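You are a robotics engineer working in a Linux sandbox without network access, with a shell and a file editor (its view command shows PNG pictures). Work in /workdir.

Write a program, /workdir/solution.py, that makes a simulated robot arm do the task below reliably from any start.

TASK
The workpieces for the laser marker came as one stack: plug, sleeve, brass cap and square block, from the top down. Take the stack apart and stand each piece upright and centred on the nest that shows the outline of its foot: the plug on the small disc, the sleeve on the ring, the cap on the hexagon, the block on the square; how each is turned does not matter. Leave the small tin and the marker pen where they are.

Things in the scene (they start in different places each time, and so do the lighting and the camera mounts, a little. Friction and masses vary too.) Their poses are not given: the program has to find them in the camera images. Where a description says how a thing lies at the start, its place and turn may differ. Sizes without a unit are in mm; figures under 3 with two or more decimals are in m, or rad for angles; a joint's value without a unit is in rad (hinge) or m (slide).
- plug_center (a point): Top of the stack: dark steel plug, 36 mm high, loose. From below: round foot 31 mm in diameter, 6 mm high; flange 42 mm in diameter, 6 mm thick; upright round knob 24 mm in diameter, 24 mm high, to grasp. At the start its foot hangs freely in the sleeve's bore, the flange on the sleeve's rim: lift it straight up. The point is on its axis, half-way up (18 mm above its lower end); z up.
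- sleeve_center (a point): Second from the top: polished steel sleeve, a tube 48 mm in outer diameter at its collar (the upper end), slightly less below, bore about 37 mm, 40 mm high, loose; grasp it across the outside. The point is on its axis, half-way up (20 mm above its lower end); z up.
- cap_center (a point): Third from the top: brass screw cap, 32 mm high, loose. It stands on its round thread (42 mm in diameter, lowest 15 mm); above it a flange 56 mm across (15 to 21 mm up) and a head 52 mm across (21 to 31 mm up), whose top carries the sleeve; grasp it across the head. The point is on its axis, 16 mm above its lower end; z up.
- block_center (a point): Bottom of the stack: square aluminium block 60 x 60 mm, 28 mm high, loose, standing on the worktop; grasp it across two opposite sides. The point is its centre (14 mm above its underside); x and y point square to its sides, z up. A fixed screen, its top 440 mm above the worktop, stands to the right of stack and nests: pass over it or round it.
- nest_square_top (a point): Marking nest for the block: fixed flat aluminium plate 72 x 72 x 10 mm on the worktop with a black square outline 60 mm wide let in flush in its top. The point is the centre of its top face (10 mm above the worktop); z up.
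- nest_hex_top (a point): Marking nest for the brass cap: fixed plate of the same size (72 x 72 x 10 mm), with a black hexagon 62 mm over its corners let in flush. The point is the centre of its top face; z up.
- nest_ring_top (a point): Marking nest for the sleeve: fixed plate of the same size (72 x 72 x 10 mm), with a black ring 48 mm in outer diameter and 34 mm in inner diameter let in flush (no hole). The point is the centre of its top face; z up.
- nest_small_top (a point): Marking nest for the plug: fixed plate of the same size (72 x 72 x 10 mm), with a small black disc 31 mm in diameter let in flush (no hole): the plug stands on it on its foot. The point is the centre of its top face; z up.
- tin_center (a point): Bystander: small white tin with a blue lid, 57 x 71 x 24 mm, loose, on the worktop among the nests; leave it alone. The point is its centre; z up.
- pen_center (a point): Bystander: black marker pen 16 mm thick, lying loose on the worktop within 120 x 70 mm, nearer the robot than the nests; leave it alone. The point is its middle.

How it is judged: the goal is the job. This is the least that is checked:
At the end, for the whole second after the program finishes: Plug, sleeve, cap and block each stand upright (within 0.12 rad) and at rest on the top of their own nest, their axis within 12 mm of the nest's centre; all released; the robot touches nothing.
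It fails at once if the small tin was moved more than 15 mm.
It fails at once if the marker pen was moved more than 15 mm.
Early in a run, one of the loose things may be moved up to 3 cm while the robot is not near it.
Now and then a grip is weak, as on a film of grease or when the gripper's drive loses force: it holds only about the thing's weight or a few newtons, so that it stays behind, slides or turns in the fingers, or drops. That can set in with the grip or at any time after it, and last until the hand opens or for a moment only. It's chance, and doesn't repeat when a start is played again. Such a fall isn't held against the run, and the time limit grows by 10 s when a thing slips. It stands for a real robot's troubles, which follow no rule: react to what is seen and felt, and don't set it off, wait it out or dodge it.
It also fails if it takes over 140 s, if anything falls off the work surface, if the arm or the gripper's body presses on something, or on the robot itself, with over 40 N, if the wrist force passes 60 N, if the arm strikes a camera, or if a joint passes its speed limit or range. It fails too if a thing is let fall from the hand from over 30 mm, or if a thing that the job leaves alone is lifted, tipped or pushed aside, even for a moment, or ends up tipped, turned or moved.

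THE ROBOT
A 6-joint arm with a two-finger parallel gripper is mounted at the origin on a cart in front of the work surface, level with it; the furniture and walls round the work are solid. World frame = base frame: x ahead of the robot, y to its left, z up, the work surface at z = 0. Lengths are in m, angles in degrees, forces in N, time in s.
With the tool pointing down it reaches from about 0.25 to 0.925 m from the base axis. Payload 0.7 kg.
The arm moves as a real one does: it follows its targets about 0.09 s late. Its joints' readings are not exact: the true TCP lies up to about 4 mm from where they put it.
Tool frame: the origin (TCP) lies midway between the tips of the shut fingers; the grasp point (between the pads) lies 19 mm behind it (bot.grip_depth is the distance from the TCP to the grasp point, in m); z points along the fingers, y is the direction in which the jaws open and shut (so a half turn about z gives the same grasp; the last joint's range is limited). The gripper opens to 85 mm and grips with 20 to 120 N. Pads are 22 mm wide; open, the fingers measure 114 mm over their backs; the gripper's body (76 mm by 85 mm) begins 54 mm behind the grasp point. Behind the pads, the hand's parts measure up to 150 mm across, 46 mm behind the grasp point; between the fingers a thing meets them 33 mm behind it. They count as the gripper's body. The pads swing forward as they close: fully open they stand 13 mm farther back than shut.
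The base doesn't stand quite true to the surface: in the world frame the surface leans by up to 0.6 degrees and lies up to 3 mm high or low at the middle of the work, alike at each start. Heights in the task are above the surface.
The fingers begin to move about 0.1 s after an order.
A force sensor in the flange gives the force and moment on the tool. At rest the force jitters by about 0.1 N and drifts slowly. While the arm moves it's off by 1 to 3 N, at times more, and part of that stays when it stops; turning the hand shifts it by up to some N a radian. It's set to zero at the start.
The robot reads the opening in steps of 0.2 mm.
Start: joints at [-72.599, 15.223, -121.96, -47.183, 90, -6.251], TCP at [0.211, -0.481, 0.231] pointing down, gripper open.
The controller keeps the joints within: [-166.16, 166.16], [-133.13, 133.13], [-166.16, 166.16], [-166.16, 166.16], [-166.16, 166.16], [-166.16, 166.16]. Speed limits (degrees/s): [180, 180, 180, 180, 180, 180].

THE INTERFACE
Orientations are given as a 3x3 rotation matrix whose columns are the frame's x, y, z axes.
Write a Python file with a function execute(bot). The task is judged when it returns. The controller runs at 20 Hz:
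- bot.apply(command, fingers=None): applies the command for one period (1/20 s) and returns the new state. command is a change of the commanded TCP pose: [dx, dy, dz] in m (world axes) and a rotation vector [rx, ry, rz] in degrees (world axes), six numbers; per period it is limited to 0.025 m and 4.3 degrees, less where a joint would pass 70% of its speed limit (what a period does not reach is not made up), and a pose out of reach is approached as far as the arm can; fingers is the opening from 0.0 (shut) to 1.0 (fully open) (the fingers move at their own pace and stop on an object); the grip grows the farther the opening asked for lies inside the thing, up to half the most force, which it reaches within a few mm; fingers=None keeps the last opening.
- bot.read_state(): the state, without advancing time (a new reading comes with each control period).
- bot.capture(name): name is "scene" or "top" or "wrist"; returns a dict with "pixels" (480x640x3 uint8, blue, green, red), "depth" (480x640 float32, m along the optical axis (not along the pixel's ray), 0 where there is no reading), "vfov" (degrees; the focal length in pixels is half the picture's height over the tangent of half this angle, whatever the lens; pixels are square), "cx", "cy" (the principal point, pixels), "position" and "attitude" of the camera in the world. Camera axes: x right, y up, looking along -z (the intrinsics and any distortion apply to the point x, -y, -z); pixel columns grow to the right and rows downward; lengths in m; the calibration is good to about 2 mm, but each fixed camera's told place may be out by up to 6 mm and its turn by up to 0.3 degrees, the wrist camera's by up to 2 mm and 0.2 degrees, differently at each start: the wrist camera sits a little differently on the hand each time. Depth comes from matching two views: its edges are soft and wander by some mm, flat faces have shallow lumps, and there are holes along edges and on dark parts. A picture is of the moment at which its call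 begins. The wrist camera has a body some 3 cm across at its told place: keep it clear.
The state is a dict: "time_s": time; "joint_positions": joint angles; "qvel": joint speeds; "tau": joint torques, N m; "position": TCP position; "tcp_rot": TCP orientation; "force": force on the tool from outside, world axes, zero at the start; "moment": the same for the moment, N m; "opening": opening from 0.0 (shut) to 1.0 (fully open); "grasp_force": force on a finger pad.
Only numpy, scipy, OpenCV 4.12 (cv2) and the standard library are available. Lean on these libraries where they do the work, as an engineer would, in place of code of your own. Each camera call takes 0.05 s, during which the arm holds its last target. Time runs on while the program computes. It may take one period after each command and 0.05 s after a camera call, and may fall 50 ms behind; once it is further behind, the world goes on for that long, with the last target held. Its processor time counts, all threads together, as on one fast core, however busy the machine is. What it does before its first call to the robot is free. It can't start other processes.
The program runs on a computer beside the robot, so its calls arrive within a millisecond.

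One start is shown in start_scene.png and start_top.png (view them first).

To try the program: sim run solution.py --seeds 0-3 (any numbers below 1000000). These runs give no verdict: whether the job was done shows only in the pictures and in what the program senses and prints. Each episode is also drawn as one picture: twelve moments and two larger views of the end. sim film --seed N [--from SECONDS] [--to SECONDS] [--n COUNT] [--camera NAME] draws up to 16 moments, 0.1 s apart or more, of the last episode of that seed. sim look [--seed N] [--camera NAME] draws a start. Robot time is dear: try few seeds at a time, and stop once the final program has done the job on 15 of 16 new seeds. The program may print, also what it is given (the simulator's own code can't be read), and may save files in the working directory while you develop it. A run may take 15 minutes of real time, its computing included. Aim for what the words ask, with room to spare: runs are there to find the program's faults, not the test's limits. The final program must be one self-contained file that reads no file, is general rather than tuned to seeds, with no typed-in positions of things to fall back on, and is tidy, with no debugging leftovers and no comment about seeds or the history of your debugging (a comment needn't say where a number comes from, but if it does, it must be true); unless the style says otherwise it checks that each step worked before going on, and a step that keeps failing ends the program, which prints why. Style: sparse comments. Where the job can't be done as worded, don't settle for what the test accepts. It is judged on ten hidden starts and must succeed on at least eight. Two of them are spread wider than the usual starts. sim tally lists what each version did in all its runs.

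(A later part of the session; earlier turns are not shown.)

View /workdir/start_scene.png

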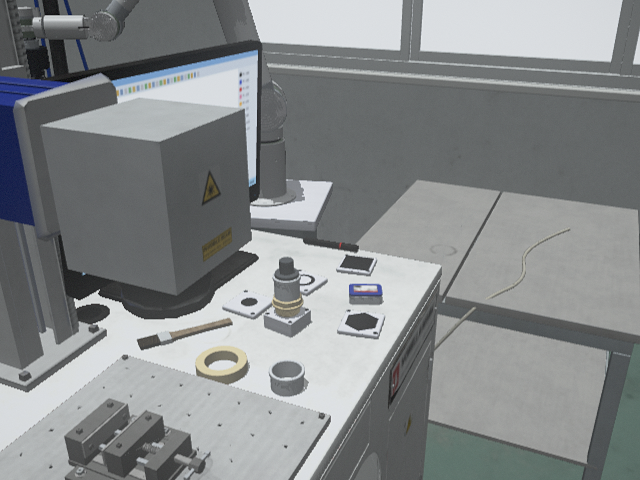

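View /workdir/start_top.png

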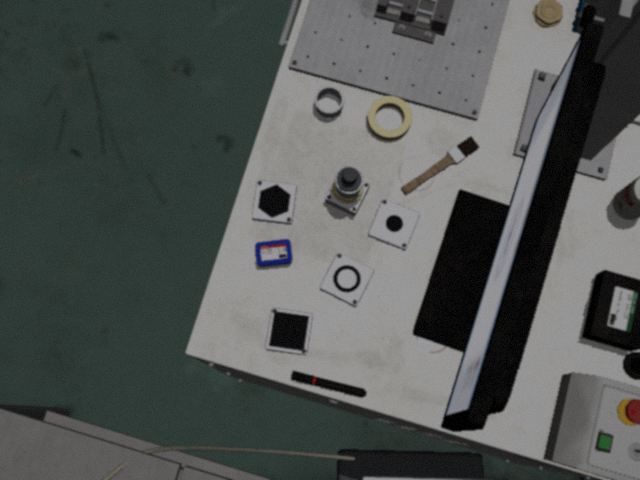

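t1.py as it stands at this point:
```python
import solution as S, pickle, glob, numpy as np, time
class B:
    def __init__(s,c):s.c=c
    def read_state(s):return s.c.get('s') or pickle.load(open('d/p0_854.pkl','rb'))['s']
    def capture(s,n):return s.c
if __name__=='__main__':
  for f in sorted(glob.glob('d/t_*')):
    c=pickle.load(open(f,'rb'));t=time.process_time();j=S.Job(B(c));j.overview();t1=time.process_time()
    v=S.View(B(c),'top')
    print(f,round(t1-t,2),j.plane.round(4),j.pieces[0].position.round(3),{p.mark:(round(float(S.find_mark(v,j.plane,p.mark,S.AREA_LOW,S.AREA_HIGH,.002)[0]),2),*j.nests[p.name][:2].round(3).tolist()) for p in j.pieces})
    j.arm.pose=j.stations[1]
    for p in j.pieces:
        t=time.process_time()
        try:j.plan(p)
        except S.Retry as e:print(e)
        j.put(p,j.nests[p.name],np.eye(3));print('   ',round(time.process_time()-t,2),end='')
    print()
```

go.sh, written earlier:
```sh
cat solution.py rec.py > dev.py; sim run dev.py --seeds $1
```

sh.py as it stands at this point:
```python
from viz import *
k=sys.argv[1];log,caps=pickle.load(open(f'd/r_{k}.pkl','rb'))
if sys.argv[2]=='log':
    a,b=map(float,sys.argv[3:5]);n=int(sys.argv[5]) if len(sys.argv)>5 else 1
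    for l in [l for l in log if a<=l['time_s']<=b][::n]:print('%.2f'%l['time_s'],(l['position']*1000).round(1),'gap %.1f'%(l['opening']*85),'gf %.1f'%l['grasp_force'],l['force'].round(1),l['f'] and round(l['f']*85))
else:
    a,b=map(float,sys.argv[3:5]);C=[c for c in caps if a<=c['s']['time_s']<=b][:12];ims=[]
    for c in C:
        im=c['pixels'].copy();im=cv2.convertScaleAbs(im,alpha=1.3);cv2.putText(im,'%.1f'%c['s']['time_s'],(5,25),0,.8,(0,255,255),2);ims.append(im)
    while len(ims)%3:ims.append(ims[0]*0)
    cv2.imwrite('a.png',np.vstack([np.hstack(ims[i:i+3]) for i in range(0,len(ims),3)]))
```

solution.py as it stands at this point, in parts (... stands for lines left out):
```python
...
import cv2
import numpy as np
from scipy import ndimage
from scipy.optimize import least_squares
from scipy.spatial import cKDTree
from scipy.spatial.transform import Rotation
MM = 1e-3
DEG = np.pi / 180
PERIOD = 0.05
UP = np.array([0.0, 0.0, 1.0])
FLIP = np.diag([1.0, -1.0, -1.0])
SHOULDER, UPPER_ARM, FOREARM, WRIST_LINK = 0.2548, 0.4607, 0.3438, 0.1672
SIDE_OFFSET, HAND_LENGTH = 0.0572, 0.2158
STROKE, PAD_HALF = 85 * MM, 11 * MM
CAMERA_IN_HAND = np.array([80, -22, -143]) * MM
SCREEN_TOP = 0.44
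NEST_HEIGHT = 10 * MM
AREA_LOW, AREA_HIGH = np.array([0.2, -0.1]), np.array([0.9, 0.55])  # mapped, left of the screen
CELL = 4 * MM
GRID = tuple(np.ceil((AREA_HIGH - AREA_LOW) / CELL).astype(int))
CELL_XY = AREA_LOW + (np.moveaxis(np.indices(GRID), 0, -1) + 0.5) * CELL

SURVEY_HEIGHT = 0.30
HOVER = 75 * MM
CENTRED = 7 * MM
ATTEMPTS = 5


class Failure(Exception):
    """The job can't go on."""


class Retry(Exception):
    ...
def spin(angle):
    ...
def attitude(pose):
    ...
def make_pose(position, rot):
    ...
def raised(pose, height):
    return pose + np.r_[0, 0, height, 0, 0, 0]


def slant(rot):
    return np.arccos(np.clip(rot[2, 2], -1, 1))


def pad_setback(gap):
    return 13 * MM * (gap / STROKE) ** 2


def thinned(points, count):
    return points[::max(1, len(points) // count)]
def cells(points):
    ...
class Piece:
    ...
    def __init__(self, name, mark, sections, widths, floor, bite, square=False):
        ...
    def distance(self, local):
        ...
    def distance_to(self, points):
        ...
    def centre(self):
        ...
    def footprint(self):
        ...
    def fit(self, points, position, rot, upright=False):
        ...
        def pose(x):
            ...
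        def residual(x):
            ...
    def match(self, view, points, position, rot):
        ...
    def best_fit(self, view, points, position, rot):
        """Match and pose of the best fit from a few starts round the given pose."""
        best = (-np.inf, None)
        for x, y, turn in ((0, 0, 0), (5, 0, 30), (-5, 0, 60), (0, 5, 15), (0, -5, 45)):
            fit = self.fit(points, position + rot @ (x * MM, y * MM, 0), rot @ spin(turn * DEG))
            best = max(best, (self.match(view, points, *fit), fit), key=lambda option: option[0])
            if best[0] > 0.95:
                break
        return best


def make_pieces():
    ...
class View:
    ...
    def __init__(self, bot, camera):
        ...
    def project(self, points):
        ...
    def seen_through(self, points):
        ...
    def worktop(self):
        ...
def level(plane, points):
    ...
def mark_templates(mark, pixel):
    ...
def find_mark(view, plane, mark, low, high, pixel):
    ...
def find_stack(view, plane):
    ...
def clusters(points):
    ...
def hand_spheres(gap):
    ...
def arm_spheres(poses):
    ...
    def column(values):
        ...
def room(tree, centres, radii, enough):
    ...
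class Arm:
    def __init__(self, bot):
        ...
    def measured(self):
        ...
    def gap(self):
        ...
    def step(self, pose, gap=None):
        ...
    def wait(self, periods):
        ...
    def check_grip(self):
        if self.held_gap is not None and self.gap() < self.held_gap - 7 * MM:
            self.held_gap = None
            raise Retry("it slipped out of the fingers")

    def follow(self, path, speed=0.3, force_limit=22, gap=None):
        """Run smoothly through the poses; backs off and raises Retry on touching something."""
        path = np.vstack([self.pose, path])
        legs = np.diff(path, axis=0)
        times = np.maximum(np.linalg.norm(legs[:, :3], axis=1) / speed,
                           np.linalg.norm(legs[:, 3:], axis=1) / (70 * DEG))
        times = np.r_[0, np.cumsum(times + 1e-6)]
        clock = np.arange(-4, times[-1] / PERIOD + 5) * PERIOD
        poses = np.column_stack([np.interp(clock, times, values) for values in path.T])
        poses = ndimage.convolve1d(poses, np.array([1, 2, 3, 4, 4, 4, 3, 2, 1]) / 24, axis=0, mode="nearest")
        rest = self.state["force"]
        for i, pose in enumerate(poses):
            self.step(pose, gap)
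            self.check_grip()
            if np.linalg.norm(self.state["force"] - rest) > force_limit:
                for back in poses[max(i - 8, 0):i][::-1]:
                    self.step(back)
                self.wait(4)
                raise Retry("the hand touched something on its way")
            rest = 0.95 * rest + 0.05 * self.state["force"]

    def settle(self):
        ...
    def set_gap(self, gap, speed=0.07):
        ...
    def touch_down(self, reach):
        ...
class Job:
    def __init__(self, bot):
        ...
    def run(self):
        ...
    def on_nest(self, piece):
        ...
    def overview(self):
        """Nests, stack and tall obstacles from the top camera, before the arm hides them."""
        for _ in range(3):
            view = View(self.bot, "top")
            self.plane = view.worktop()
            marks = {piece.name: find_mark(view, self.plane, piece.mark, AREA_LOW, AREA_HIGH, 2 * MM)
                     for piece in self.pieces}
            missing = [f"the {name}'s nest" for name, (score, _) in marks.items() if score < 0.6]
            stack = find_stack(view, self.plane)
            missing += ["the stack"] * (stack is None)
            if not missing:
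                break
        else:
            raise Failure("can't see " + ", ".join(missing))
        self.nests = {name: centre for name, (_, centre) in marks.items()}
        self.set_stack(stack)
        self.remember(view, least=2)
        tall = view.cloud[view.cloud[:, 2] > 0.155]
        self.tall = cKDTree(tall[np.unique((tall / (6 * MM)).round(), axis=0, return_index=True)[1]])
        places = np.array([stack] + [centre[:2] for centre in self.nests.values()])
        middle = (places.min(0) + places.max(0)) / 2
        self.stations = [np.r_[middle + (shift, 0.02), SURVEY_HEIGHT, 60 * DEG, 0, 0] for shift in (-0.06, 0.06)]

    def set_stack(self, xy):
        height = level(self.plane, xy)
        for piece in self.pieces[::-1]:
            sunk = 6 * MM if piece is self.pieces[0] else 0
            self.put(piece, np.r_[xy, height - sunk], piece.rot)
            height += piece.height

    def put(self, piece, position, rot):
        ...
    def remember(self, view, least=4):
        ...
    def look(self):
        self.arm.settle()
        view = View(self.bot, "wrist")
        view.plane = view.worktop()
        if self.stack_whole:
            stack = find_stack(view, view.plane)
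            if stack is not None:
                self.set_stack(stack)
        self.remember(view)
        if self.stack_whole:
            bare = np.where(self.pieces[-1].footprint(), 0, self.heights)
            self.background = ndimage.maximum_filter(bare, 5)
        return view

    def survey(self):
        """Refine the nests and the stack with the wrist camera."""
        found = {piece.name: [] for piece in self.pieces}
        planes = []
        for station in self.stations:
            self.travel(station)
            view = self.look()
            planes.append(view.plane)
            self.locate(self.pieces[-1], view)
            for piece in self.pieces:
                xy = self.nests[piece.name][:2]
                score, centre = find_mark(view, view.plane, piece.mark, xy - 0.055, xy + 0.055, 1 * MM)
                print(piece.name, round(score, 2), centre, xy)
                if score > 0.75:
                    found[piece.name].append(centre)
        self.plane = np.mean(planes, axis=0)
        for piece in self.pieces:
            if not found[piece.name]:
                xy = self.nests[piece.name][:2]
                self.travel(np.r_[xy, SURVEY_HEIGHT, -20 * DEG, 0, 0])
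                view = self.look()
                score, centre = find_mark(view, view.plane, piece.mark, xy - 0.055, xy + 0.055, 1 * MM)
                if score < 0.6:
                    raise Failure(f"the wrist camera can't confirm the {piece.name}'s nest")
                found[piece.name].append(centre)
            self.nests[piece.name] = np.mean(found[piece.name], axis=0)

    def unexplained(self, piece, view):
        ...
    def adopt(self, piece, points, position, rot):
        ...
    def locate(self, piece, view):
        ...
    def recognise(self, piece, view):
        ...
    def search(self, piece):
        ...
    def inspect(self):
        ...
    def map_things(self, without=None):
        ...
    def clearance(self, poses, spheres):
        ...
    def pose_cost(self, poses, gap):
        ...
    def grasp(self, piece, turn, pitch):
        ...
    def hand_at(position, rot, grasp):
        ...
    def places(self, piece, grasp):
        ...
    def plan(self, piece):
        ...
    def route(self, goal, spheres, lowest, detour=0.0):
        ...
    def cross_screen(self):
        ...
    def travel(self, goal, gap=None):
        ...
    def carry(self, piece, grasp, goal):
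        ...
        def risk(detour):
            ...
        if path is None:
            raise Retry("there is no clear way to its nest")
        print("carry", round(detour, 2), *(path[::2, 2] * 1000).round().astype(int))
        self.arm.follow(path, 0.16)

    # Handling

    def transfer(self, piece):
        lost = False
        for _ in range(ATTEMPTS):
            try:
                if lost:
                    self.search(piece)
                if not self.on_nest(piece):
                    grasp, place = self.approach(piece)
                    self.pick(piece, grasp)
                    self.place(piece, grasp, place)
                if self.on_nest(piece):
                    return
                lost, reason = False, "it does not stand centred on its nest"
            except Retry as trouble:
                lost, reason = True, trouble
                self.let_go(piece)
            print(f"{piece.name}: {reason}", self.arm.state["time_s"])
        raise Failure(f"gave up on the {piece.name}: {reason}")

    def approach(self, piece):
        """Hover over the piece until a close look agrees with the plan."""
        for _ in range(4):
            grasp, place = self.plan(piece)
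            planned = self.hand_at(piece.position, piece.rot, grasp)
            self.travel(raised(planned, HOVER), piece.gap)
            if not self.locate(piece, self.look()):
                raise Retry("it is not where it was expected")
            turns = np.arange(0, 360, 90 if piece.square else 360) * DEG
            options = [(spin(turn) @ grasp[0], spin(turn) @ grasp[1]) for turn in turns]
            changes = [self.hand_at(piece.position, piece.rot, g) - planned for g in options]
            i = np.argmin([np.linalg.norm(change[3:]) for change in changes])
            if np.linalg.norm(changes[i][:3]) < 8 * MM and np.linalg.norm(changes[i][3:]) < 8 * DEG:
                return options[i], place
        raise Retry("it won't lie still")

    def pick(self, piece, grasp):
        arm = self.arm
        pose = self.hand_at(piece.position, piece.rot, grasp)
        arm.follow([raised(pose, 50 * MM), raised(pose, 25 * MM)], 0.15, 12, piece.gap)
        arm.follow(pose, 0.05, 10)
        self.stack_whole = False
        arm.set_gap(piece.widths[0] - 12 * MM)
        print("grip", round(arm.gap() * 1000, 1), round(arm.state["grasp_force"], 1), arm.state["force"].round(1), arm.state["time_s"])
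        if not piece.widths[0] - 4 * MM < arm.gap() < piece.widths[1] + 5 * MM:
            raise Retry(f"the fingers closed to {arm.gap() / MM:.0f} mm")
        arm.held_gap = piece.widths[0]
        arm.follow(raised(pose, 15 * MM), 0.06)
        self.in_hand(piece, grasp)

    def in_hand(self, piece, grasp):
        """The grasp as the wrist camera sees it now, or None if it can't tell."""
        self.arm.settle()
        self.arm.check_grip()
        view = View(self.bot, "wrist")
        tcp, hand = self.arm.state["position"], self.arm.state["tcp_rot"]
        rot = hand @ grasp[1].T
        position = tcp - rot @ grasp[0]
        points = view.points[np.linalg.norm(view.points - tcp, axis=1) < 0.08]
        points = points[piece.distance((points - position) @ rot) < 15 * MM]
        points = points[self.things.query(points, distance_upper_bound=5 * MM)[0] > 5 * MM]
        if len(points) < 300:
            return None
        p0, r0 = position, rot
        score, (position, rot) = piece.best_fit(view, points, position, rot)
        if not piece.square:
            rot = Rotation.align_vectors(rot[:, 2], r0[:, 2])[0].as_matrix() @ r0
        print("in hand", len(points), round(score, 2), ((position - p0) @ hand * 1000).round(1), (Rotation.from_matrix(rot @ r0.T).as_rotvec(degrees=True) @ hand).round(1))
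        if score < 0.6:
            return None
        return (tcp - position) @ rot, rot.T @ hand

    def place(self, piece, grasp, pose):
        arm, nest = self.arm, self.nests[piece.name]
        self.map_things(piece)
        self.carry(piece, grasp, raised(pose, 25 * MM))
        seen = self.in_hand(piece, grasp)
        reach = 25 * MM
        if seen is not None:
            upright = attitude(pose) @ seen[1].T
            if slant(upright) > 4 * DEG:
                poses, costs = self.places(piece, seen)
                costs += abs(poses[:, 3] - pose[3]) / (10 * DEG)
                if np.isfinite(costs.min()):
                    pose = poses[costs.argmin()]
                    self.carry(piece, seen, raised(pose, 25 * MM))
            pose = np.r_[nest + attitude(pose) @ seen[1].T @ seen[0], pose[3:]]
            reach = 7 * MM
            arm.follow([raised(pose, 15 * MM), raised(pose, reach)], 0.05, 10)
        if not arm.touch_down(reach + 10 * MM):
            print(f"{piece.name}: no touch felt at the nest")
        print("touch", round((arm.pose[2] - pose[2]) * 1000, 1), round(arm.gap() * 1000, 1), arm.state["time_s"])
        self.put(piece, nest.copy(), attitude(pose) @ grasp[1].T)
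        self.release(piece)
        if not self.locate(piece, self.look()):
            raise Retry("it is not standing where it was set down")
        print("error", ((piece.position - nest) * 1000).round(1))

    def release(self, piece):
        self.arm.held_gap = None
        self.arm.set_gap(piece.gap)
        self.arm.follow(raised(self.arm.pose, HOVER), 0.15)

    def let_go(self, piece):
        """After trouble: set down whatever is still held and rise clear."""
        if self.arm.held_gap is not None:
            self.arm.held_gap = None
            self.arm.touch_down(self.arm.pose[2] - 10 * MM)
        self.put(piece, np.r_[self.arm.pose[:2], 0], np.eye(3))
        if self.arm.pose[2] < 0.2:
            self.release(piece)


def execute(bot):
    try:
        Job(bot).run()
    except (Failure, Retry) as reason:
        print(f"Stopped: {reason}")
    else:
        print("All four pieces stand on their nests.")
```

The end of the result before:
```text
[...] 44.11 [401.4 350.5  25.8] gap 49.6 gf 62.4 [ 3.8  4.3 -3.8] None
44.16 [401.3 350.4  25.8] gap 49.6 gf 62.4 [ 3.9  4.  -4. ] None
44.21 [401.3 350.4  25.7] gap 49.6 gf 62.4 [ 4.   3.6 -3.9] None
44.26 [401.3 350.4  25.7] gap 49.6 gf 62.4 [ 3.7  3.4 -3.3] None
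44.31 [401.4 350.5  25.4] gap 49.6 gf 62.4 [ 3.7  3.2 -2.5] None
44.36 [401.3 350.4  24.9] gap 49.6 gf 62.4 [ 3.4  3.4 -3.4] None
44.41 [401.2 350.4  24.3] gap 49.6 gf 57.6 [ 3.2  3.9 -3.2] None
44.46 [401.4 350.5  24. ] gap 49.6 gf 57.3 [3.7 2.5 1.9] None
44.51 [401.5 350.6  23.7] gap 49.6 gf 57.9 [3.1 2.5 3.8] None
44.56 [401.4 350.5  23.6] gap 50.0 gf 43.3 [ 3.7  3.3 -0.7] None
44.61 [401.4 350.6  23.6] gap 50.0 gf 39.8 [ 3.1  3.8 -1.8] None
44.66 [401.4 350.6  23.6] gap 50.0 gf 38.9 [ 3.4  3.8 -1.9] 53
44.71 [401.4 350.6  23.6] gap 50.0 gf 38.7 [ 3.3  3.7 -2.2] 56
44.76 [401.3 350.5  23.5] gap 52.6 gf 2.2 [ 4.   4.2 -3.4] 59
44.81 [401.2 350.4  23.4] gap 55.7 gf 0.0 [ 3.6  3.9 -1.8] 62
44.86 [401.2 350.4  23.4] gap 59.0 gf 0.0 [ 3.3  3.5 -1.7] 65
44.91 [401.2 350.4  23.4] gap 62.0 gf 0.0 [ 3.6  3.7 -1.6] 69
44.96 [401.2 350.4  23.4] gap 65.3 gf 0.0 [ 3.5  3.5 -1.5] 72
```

```bash
cd /workdir; python3 - <<'E'
s=open('solution.py').read()
def rep(a,b):
    global s
    assert s.count(a)==1,a
    s=s.replace(a,b)
rep("""        for x, y, turn in ((0, 0, 0), (5, 0, 30), (-5, 0, 60), (0, 5, 15), (0, -5, 45)):
            fit = self.fit(points, position + rot @ (x * MM, y * MM, 0), rot @ spin(turn * DEG))
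""","""        for shift, turn in [(0, 0)] + [(6 * MM, turn * DEG) for turn in range(30, 360, 51)]:
            turned = rot @ spin(turn)
            fit = self.fit(points, position + shift * turned[:, 0], turned)
""")
rep("""            if np.linalg.norm(changes[i][:3])""","""            if self.stack_whole:
                self.set_stack(piece.position[:2], self.pieces[1:])
            if np.linalg.norm(changes[i][:3])""")
rep("""    def set_stack(self, xy):
        height = level(self.plane, xy)
        for piece in self.pieces[::-1]:""","""    def set_stack(self, xy, pieces):
        height = level(self.plane, xy)
        for piece in pieces[::-1]:""")
s=s.replace("self.set_stack(stack)","self.set_stack(stack, self.pieces)")
open('solution.py','w').write(s)
E
cat > t2.py <<'E'
import solution as S, pickle, numpy as np, time
from t1 import B
log,caps=pickle.load(open('d/r_0.25980.pkl','rb'))
print([round(c['s']['time_s'],1) for c in caps])
c=min(caps,key=lambda c:abs(c['s']['time_s']-20.3))
v=S.View(B(c),'wrist');p=S.make_pieces()[1];true=np.array([.5533,.087,.0594]);p.position=true
pts=v.points[(p.distance_to(v.points)<.014)&(v.points[:,2]>.063)]
for dx in range(-8,9,2):
    print([ '%.2f/%.2f'%(p.match(v,pts,*p.fit(pts,true+[dx/1e3,dy/1e3,-.002],np.eye(3))),p.best_fit(v,pts,true+[dx/1e3,dy/1e3,-.002],np.eye(3))[0]) for dy in range(-8,9,2)])
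E
python3 t2.py
```

```text
[0.0, 5.6, 6.9, 8.7, 12.3, 14.9, 18.5, 20.3, 23.0, 25.4, 29.0, 31.4, 35.1, 36.6, 40.3, 43.1, 46.6, 48.6, 52.2, 54.3, 57.9, 59.6]
['0.47/1.00', '0.50/1.00', '0.53/1.00', '1.00/1.00', '1.00/1.00', '1.00/1.00', '0.46/1.00', '0.46/1.00', '0.46/1.00']
['0.46/1.00', '0.55/1.00', '1.00/1.00', '1.00/1.00', '1.00/1.00', '1.00/1.00', '0.46/1.00', '0.46/1.00', '0.46/1.00']
['0.46/1.00', '1.00/1.00', '1.00/1.00', '1.00/1.00', '1.00/1.00', '1.00/1.00', '1.00/1.00', '0.46/1.00', '0.46/1.00']
['0.46/1.00', '1.00/1.00', '1.00/1.00', '1.00/1.00', '1.00/1.00', '1.00/1.00', '0.46/1.00', '0.46/1.00', '0.46/1.00']
['1.00/1.00', '1.00/1.00', '1.00/1.00', '1.00/1.00', '1.00/1.00', '1.00/1.00', '0.46/1.00', '0.46/1.00', '0.46/1.00']
['1.00/1.00', '1.00/1.00', '1.00/1.00', '1.00/1.00', '1.00/1.00', '0.54/1.00', '0.46/1.00', '0.47/1.00', '0.46/1.00']
['1.00/1.00', '1.00/1.00', '1.00/1.00', '0.55/1.00', '0.55/1.00', '0.53/1.00', '0.46/1.00', '0.46/1.00', '0.46/0.51']
['0.55/1.00', '0.53/1.00', '0.54/1.00', '0.55/1.00', '0.55/1.00', '0.54/1.00', '0.53/1.00', '0.46/0.50', '0.46/1.00']
['0.55/1.00', '0.55/1.00', '0.54/1.00', '0.54/1.00', '0.55/1.00', '0.54/0.54', '0.53/1.00', '0.46/1.00', '0.46/1.00']
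```

```bash
cd /workdir; python3 - <<'E'
s=open('solution.py').read()
def rep(a,b):
    global s
    assert s.count(a)==1,a
    s=s.replace(a,b)
i=s.index("    def transfer(");j=s.index("def execute(")
s=s[:i]+'''    def transfer(self, piece):
        for _ in range(ATTEMPTS):
            try:
                grasp, place = self.approach(piece)
                if self.on_nest(piece):
                    return
                self.pick(piece, grasp)
                self.place(piece, grasp, place)
                if self.on_nest(piece):
                    return
                raise Retry("it does not stand centred on its nest")
            except Retry as trouble:
                reason = trouble
                print(f"{piece.name}: {reason}", self.arm.state["time_s"])
                if self.arm.held_gap is not None:
                    break
                if self.arm.pose[2] < piece.centre()[2] + 45 * MM or isinstance(trouble, Slip):
                    self.release(piece)
                if isinstance(trouble, Slip):
                    self.put(piece, np.r_[self.arm.pose[:2], 0], np.eye(3))
                    self.search(piece)
        raise Failure(f"gave up on the {piece.name}: {reason}")

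    def find(self, piece):
        """Update the piece's pose from here if it is in view, or else look round for it."""
        view = self.look()
        if not (self.locate(piece, view) or self.recognise(piece, view)):
            self.search(piece)

    def approach(self, piece):
        """Hover over the piece until a close look agrees with the plan."""
        for _ in range(4):
            grasp, place = self.plan(piece)
            planned = self.hand_at(piece.position, piece.rot, grasp)
            self.travel(raised(planned, HOVER), piece.gap)
            self.find(piece)
            if self.stack_whole:
                self.set_stack(piece.position[:2], self.pieces[1:])
            turns = np.arange(0, 360, 90 if piece.square else 360) * DEG
            options = [(spin(turn) @ grasp[0], spin(turn) @ grasp[1]) for turn in turns]
            changes = [raised(self.hand_at(piece.position, piece.rot, g), HOVER) - self.arm.pose for g in options]
            i = np.argmin([np.linalg.norm(change[3:]) for change in changes])
            if np.linalg.norm(changes[i][:3]) < 8 * MM and np.linalg.norm(changes[i][3:]) < 8 * DEG:
                return options[i], place
        raise Retry("it won't lie still")

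    def pick(self, piece, grasp):
        arm = self.arm
        pose = self.hand_at(piece.position, piece.rot, grasp)
        arm.follow([raised(pose, 50 * MM), raised(pose, 25 * MM)], 0.15, 12, piece.gap)
        arm.follow(pose, 0.05, 10)
        self.stack_whole = False
        arm.set_gap(piece.widths[0] - 12 * MM)
        print("grip", round(arm.gap() * 1000, 1), round(arm.state["grasp_force"], 1), arm.state["force"].round(1), arm.state["time_s"])
        if not piece.widths[0] - 6 * MM < arm.gap() < piece.widths[1] + 4 * MM:
            raise Retry(f"the fingers closed to {arm.gap() / MM:.0f} mm")
        arm.held_gap = piece.widths[0]
        arm.follow(raised(pose, LIFT), 0.06, 35)
        seen = self.in_hand(piece, grasp)
        if seen is None or differ(seen, grasp):
            arm.held_gap = None
            arm.touch_down(LIFT)
            raise Retry("it did not come up with the fingers")

    def in_hand(self, piece, grasp):
        """The grasp as the wrist camera sees it now, or None if it can't tell."""
        self.arm.settle()
        self.arm.check_grip()
        view = View(self.bot, "wrist")
        tcp, hand = self.arm.state["position"], self.arm.state["tcp_rot"]
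        expected = hand @ grasp[1].T
        position = tcp - expected @ grasp[0]
        points = view.points[np.linalg.norm(view.points - tcp, axis=1) < 0.08]
        points = points[piece.distance((points - position) @ expected) < 18 * MM]
        points = points[self.things.query(points, distance_upper_bound=5 * MM)[0] > 5 * MM]
        if len(points) < 300:
            return None
        p0 = position
        score, (position, rot) = piece.best_fit(view, points, position, expected)
        rot = Rotation.align_vectors(rot[:, 2], expected[:, 2])[0].as_matrix() @ expected
        print("in hand", len(points), round(score, 2), ((position - p0) @ hand * 1000).round(1), (Rotation.from_matrix(rot @ expected.T).as_rotvec(degrees=True) @ hand).round(1), round(self.arm.state["grasp_force"]))
        return ((tcp - position) @ rot, rot.T @ hand) if score > 0.6 else None

    def place(self, piece, grasp, pose):
        arm, nest = self.arm, self.nests[piece.name]
        for _ in range(3):
            try:
                self.carry(piece, grasp, raised(pose, 25 * MM))
            except Bump:
                arm.follow(raised(arm.pose, 25 * MM), 0.08, 35)
                grasp = self.in_hand(piece, grasp) or grasp
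                pose = self.upright_pose(piece, grasp, pose)
                continue
            seen = self.in_hand(piece, grasp)
            grasp, before = seen or grasp, pose
            pose = self.upright_pose(piece, grasp, pose)
            if np.allclose(pose[3:], before[3:]):
                break
        else:
            raise Failure(f"can't bring the {piece.name} upright over its nest")
        if seen is not None:
            try:
                arm.follow([raised(pose, 15 * MM), raised(pose, 8 * MM)], 0.05, 8)
            except Bump:
                print(f"{piece.name}: touched the nest early")
        if not arm.touch_down(arm.pose[2] - pose[2] + 8 * MM):
            print(f"{piece.name}: no touch felt at the nest")
        print("touch", round((arm.pose[2] - pose[2]) * 1000, 1), round(arm.gap() * 1000, 1), arm.state["time_s"])
        yaw = Rotation.from_matrix(attitude(pose) @ grasp[1].T).as_euler("ZYX")[0]
        self.put(piece, nest.copy(), spin(yaw))
        self.release(piece)
        self.find(piece)
        print("error", ((piece.position - nest) * 1000).round(1))

    def upright_pose(self, piece, grasp, pose):
        """Hand pose near the given one that stands the piece on its nest as it is held now."""
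        if slant(attitude(pose) @ grasp[1].T) > 4 * DEG:
            poses, costs = self.places(piece, grasp)
            costs += abs(poses[:, 3] - pose[3]) / (10 * DEG)
            if np.isfinite(costs.min()):
                return poses[costs.argmin()]
        return np.r_[self.nests[piece.name] + attitude(pose) @ grasp[1].T @ grasp[0], pose[3:]]

    def release(self, piece):
        self.arm.held_gap = None
        self.arm.set_gap(piece.gap)
        self.arm.follow(raised(self.arm.pose, HOVER), 0.15)


'''+s[j:]
rep('''def spin(''','''class Slip(Retry):
    """The piece left the fingers."""


class Bump(Retry):
    """The hand or its load touched something."""


def spin(''')
rep('raise Retry("it slipped','raise Slip("it slipped')
rep('raise Retry("the hand touched','raise Bump("the hand touched')
rep("raises Retry on","raises Bump on")
rep("HOVER = 75 * MM\n","HOVER = 75 * MM\nLIFT = 15 * MM\n")
rep('''def pad_setback(''','''def differ(grasp, other):
    return (np.linalg.norm(grasp[0] - other[0]) > 7 * MM
            or Rotation.from_matrix(grasp[1] @ other[1].T).magnitude() > 12 * DEG)


def pad_setback(''')
rep('''                print(piece.name, round(score, 2), centre, xy)\n''','')
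open('solution.py','w').write(s)
E
cat > ev.py <<'E'
import pickle,sys,numpy as np
for k in sys.argv[1:]:
    log,caps=pickle.load(open(f'd/r_{k}.pkl','rb'));o=[];on=False
    f=1
    for a,l in zip(log,log[1:]):
        f=l['f'] if l['f'] is not None else f
        w=l['opening']-f>.06 and l['grasp_force']<45 and a['grasp_force']>=45
        if w:o.append(round(l['time_s'],2))
    print(k,o)
E
sh go.sh 2-7 > out.txt; grep -v -e '^    locate' -e carry out.txt | cut -c1-150; python3 ev.py $(awk '/ rec /{print $2}' out.txt)
```

```text
seed 2: ran (63.31 s, 1.71 s of it while the program computed)
  peaks (forces smoothed over 0.04 s; joint_speed as a share of its limit): {'wrist_N': 13.38, 'joint_speed': 0.37}
  printed:
    plan plug 0.4 [45.  0.  0.] [45.  0.  0.] [[30.0, 30.0], [14.0, 18.0]]
    grip 21.8 58.6 [-2.3  1.7  3.5] 11.425
    in hand 2808 1.0 [-0.4  0.3 -0.6] [-0.3 -0.7  0. ] 59
    in hand 4360 1.0 [-0.1  0.4 -0.6] [ 0.1 -0.4 -0. ] 59
    touch 0.2 21.8 17.075
    error [-0.4  0.1 -0.3]
    plan sleeve 7.0 [45. 14.  0.] [45. 14.  0.] [[30.0, 30.0], [20.0, 20.0]]
    grip 45.3 60.4 [-2.2  2.6  5. ] 23.3917
    sleeve: it did not come up with the fingers 26.0917
    plan sleeve 7.0 [45. 14.  0.] [45. 14.  0.] [[30.0, 30.0], [20.0, 20.0]]
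    grip 45.3 60.4 [-2.5  1.7  5.8] 30.8
    in hand 14989 1.0 [-0.5  0.9 -0.5] [-1.1 -0.8  0.3] 61
    in hand 14998 1.0 [-0.4  0.6 -0.5] [-0.6 -0.8  0.1] 61
    touch 0.2 45.3 35.45
    error [ 0.4  0.4 -0.2]
    plan cap 7.0 [45. 14.  0.] [45. 14.  0.] [[30.0, 30.0], [20.0, 20.0]]
    grip 49.6 60.7 [-3.1  2.1 12.4] 41.8
    in hand 13740 1.0 [-0.2  0.6 -0.2] [-0.5 -0.1  0.1] 62
    in hand 15002 1.0 [ 0.   0.5 -0.3] [-0.6  0.1  0.2] 62
    touch 1.2 49.6 47.0417
    error [-0.   0.   0.4]
    plan block 2.0 [21.  0.  0.] [30.  0.  0.] [[30.0, 30.0], [20.0, 14.0]]
    grip 58.7 65.9 [-0.7  2.8  1.7] 53.2667
    in hand 32867 0.86 [ 0.6  0.4 -0.4] [-0.4 -0.2 -0. ] 65
    in hand 30129 1.0 [ 0.6  0.1 -0.4] [-0.5 -0.2  0. ] 65
    touch -0.3 58.7 58.1167
    error [ 0.8 -1.1 -0.3]
    All four pieces stand on their nests.
    rec 0.25558
seed 3: ran (10.61 s, 0.41 s of it while the program computed)
  peaks (forces smoothed over 0.04 s; joint_speed as a share of its limit): {'wrist_N': 1.71, 'joint_speed': 0.35}
  printed:
    Stopped: the wrist camera can't confirm the plug's nest
    rec 0.25512
seed 4: ran (56.57 s, 1.42 s of it while the program computed)
  peaks (forces smoothed over 0.04 s; joint_speed as a share of its limit): {'wrist_N': 20.84, 'joint_speed': 0.46}
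  printed:
    plan plug 0.4 [45.  0.  0.] [45.  0.  0.] [[30.0, 30.0], [14.0, 19.0]]
    grip 21.8 58.6 [5.2 0.6 3.5] 11.275
    in hand 3049 1.0 [ 0.3 -0.2 -0.6] [ 0.5 -0.2  0. ] 59
    in hand 4057 1.0 [ 0.3 -0.2 -0.7] [ 0.4 -0.1 -0. ] 59
    touch 0.7 21.8 17.55
    error [-0.8  0.1 -0.1]
    plan sleeve 0.0 [45.  0.  0.] [45.  0.  0.] [[30.0, 30.0], [20.0, 20.0]]
    grip 45.3 60.5 [ 5.2 -0.3  5.1] 24.0
    in hand 6067 0.97 [ 0.6  0.3 -0.5] [-0.2 -0.  -0. ] 61
    in hand 12041 1.0 [ 0.   0.3 -0.5] [-0.1 -0.6  0. ] 61
    touch -0.3 45.3 29.1667
    error [ 0.2  1.1 -0.2]
    plan cap 0.0 [45.  0.  0.] [45.  0.  0.] [[30.0, 30.0], [20.0, 19.0]]
    grip 50.0 61.1 [ 4.8 -0.1 10.6] 35.1167
    in hand 16776 1.0 [ 0.2  0.2 -0.1] [-0.3 -0.2 -0. ] 62
    in hand 16797 1.0 [ 0.1  0.4 -0.1] [-0.4 -0.2 -0. ] 62
    touch 1.2 50.0 40.2583
    error [-1.   0.2  0.4]
    plan block 12.6 [22. 21.  0.] [30. 21.  0.] [[29.0, 30.0], [20.0, 16.0]]
    grip 58.5 65.9 [ 0.2 -1.2 20.2] 46.5917
    in hand 28375 0.74 [-0.2 -2.6 -0.3] [-0.4 -0.4  0.2] 65
    in hand 27704 1.0 [-0.1  0.  -0.4] [-0.2 -0.2  0.1] 65
    touch 1.2 58.5 51.4083
    error [ 0.8 -0.7  0.6]
    All four pieces stand on their nests.
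    rec 0.26109
seed 5: ran (65.53 s, 2.23 s of it while the program computed)
  peaks (forces smoothed over 0.04 s; joint_speed as a share of its limit): {'wrist_N': 16.09, 'joint_speed': 0.37}
  printed:
    plan plug 0.4 [45.  0.  0.] [45.  0.  0.] [[30.0, 30.0], [14.0, 19.0]]
    plan plug 0.0 [45.  0.  0.] [45.  0.  0.] [[30.0, 30.0], [15.0, 19.0]]
    grip 21.8 58.6 [-1.1 -5.2  3. ] 11.1
    in hand 2650 1.0 [-0.3  0.7  0.4] [-0.4  0.  -0. ] 59
    in hand 4048 1.0 [0.1 1.1 0.3] [-0.6  0.4  0. ] 59
    touch 1.2 21.8 16.1083
    error [ 0.1 -0.1  1.3]
    plan sleeve 0.0 [45.  0.  0.] [45.  0.  0.] [[30.0, 30.0], [20.0, 20.0]]
    grip 45.1 60.6 [-0.6 -4.2  3. ] 22.15
    in hand 6716 0.97 [ 1.1  2.4 -0.3] [-3.  -0.1 -0. ] 33
    in hand 11945 1.0 [ 0.5  2.2 -0.4] [-3.  -0.7  0. ] 34
    touch 1.2 45.6 28.0
    error [-0.9  0.2  0.9]
    plan cap 12.8 [45. 21. -0.] [75. 21.  0.] [[30.0, 30.0], [20.0, 20.0]]
    grip 49.6 60.7 [-1.8 -3.5 16.7] 35.5083
    in hand 13591 1.0 [-0.2  0.9 -0.2] [-0.1 -0.2  0. ] 62
    in hand 14706 1.0 [ 0.1  0.7 -0.2] [-0.3 -0.   0.1] 62
    touch 2.2 49.3 40.375
    error [ 0.7 -0.8  1.6]
    plan block 11.8 [57. 21.  0.] [60. 21.  0.] [[30.0, 30.0], [20.0, 19.0]]
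    grip 59.7 8.5 [ 0.8 -3.8  0.2] 46.8083
    in hand 5552 0.61 [17.7 -1.5 17.2] [ -0.8 -58.2   0.3] 8
    block: it did not come up with the fingers 49.6417
    plan block 11.3 [58. 21. -0.] [60. 21.  0.] [[30.0, 30.0], [20.0, 18.0]]
    grip 58.5 66.3 [-1.4 -2.6 11.4] 54.35
    in hand 41547 0.67 [-0.2 -0.8 -0.5] [-0.3 -0.8  0.1] 65
    in hand 27910 1.0 [-0.3  0.  -0.7] [-0.2 -0.3  0.1] 65
    touch 2.2 58.5 60.125
    error [-0.4  0.5  1.2]
    All four pieces stand on their nests.
    rec 0.26148
seed 6: ran (70.8 s, 2.25 s of it while the program computed)
  peaks (forces smoothed over 0.04 s; joint_speed as a share of its limit): {'wrist_N': 14.31, 'joint_speed': 0.43}
  printed:
    plan plug 18.0 [45. 35.  0.] [45. 35.  0.] [[30.0, 30.0], [15.0, 20.0]]
    grip 23.5 7.8 [-6.5 -3.7  3.2] 11.7667
    plug: it did not come up with the fingers 14.4667
    plan plug 17.6 [45. 35.  0.] [45. 35.  0.] [[30.0, 30.0], [17.0, 20.0]]
    grip 23.3 8.7 [-6.5 -3.8  3.2] 19.5083
    in hand 5889 0.75 [10.7  0.1  4.7] [-0. 16.  0.] 9
    plug: it did not come up with the fingers 22.3833
    plan plug 17.6 [45. 35.  0.] [45. 35.  0.] [[30.0, 30.0], [17.0, 20.0]]
    grip 21.6 58.6 [-6.7 -4.2  5.7] 27.2417
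    in hand 5272 1.0 [-1.   0.6 -0.7] [ 0.5 -0.6 -0.3] 59
    in hand 6039 1.0 [-1.2  0.6 -0.8] [ 0.5 -0.9 -0.4] 59
    touch 3.2 21.6 32.825
    error [0.4 0.1 1.9]
    plan sleeve 14.0 [45. 28. -0.] [45. 28. -0.] [[30.0, 30.0], [20.0, 20.0]]
    grip 45.1 60.2 [-8.3 -3.4  9.1] 39.4333
    in hand 8172 0.97 [-0.4  0.8 -0.9] [-0.1 -0.4  0. ] 61
    in hand 15509 1.0 [-1.1  0.9 -0.8] [-0.2 -1.2  0.1] 61
    touch 3.2 45.1 44.1833
    error [0.1 0.8 1.9]
    plan cap 0.0 [45.  0.  0.] [45.  0.  0.] [[30.0, 30.0], [20.0, 19.0]]
    grip 49.8 61.3 [-7.7 -3.9  8.5] 50.3083
    in hand 17090 1.0 [ 0.3  0.5 -0.8] [-0.5 -0.2 -0. ] 62
    in hand 16977 1.0 [ 0.4  0.9 -0.7] [-0.5 -0.2 -0. ] 62
    touch 2.7 49.8 54.8083
    error [-0.4  0.4  1.8]
    plan block 1.2 [30.  0.  0.] [30.  0.  0.] [[30.0, 30.0], [16.0, 14.0]]
    grip 58.5 66.6 [-6.7 -2.2  2.5] 60.8
    in hand 33799 0.84 [ 0.4 -1.4 -0.8] [-0.3 -0.3 -0. ] 66
    in hand 30425 1.0 [ 0.3  0.1 -0.9] [-0.3 -0.3 -0. ] 66
    touch 3.2 58.5 65.4833
    error [-0.8 -0.4  1.7]
    All four pieces stand on their nests.
    rec 0.24276
seed 7: ran (56.1 s, 1.75 s of it while the program computed)
  peaks (forces smoothed over 0.04 s; joint_speed as a share of its limit): {'wrist_N': 28.54, 'joint_speed': 0.35}
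  printed:
    plan plug 14.4 [45. 28. -0.] [45. 28. -0.] [[30.0, 30.0], [15.0, 20.0]]
    grip 21.6 58.5 [-3.3  0.4  3.9] 11.5917
    in hand 3442 1.0 [-1.1 -0.4 -0.7] [ 0.1 -1.5 -0. ] 59
    in hand 4692 1.0 [-1.  -0.4 -0.7] [ 0.  -1.3 -0. ] 59
    touch 2.7 21.6 16.8417
    error [-0.3  0.9  1.7]
    plan sleeve 14.0 [45. 28. -0.] [45. 28. -0.] [[30.0, 30.0], [20.0, 20.0]]
    grip 45.1 59.8 [-5.4  1.8 11.2] 23.2083
    in hand 7498 0.99 [-0.1 -0.1 -1.1] [-0.6 -0.2  0.3] 61
    in hand 15400 1.0 [-1.  -0.3 -0.9] [-0.3 -1.5  0.2] 61
    touch 1.7 45.1 28.1583
    error [-0.2  1.5  0.6]
    plan cap 14.0 [45. 28. -0.] [45. 28. -0.] [[30.0, 30.0], [20.0, 20.0]]
    grip 49.3 59.6 [-7.8 -0.6 17.9] 34.375
    in hand 12298 1.0 [-0.6 -0.4 -0.6] [-0.5 -0.3  0.2] 62
    in hand 14016 1.0 [-0.3 -0.5 -0.7] [-0.5  0.1  0.2] 62
    touch 2.2 49.1 39.7667
    error [-0.7  0.8  1.6]
    plan block 19.6 [21. 35.  0.] [30. 35.  0.] [[30.0, 30.0], [20.0, 15.0]]
    grip 58.5 62.8 [-3.4  2.4 15.7] 46.1917
    in hand 24210 0.73 [-0.3 -0.2 -0.8] [-0.3 -0.3  0.2] 65
    in hand 25274 1.0 [-0.4  0.1 -0.9] [-0.3 -0.3  0.2] 65
    touch 2.2 58.5 50.875
    error [0.3 0.2 1.6]
    All four pieces stand on their nests.
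    rec 0.27181
seed 2 drawn, picture: /workdir/pics/film_24_2.png
seed 3 drawn, picture: /workdir/pics/film_24_3.png
seed 4 drawn, picture: /workdir/pics/film_24_4.png
seed 5 drawn, picture: /workdir/pics/film_24_5.png
seed 6 drawn, picture: /workdir/pics/film_24_6.png
seed 7 drawn, picture: /workdir/pics/film_24_7.png
6 run
0.25558 [23.44]
0.25512 []
0.26109 []
0.26148 [22.25, 46.61]
0.24276 [11.52, 19.26]
0.27181 []
```

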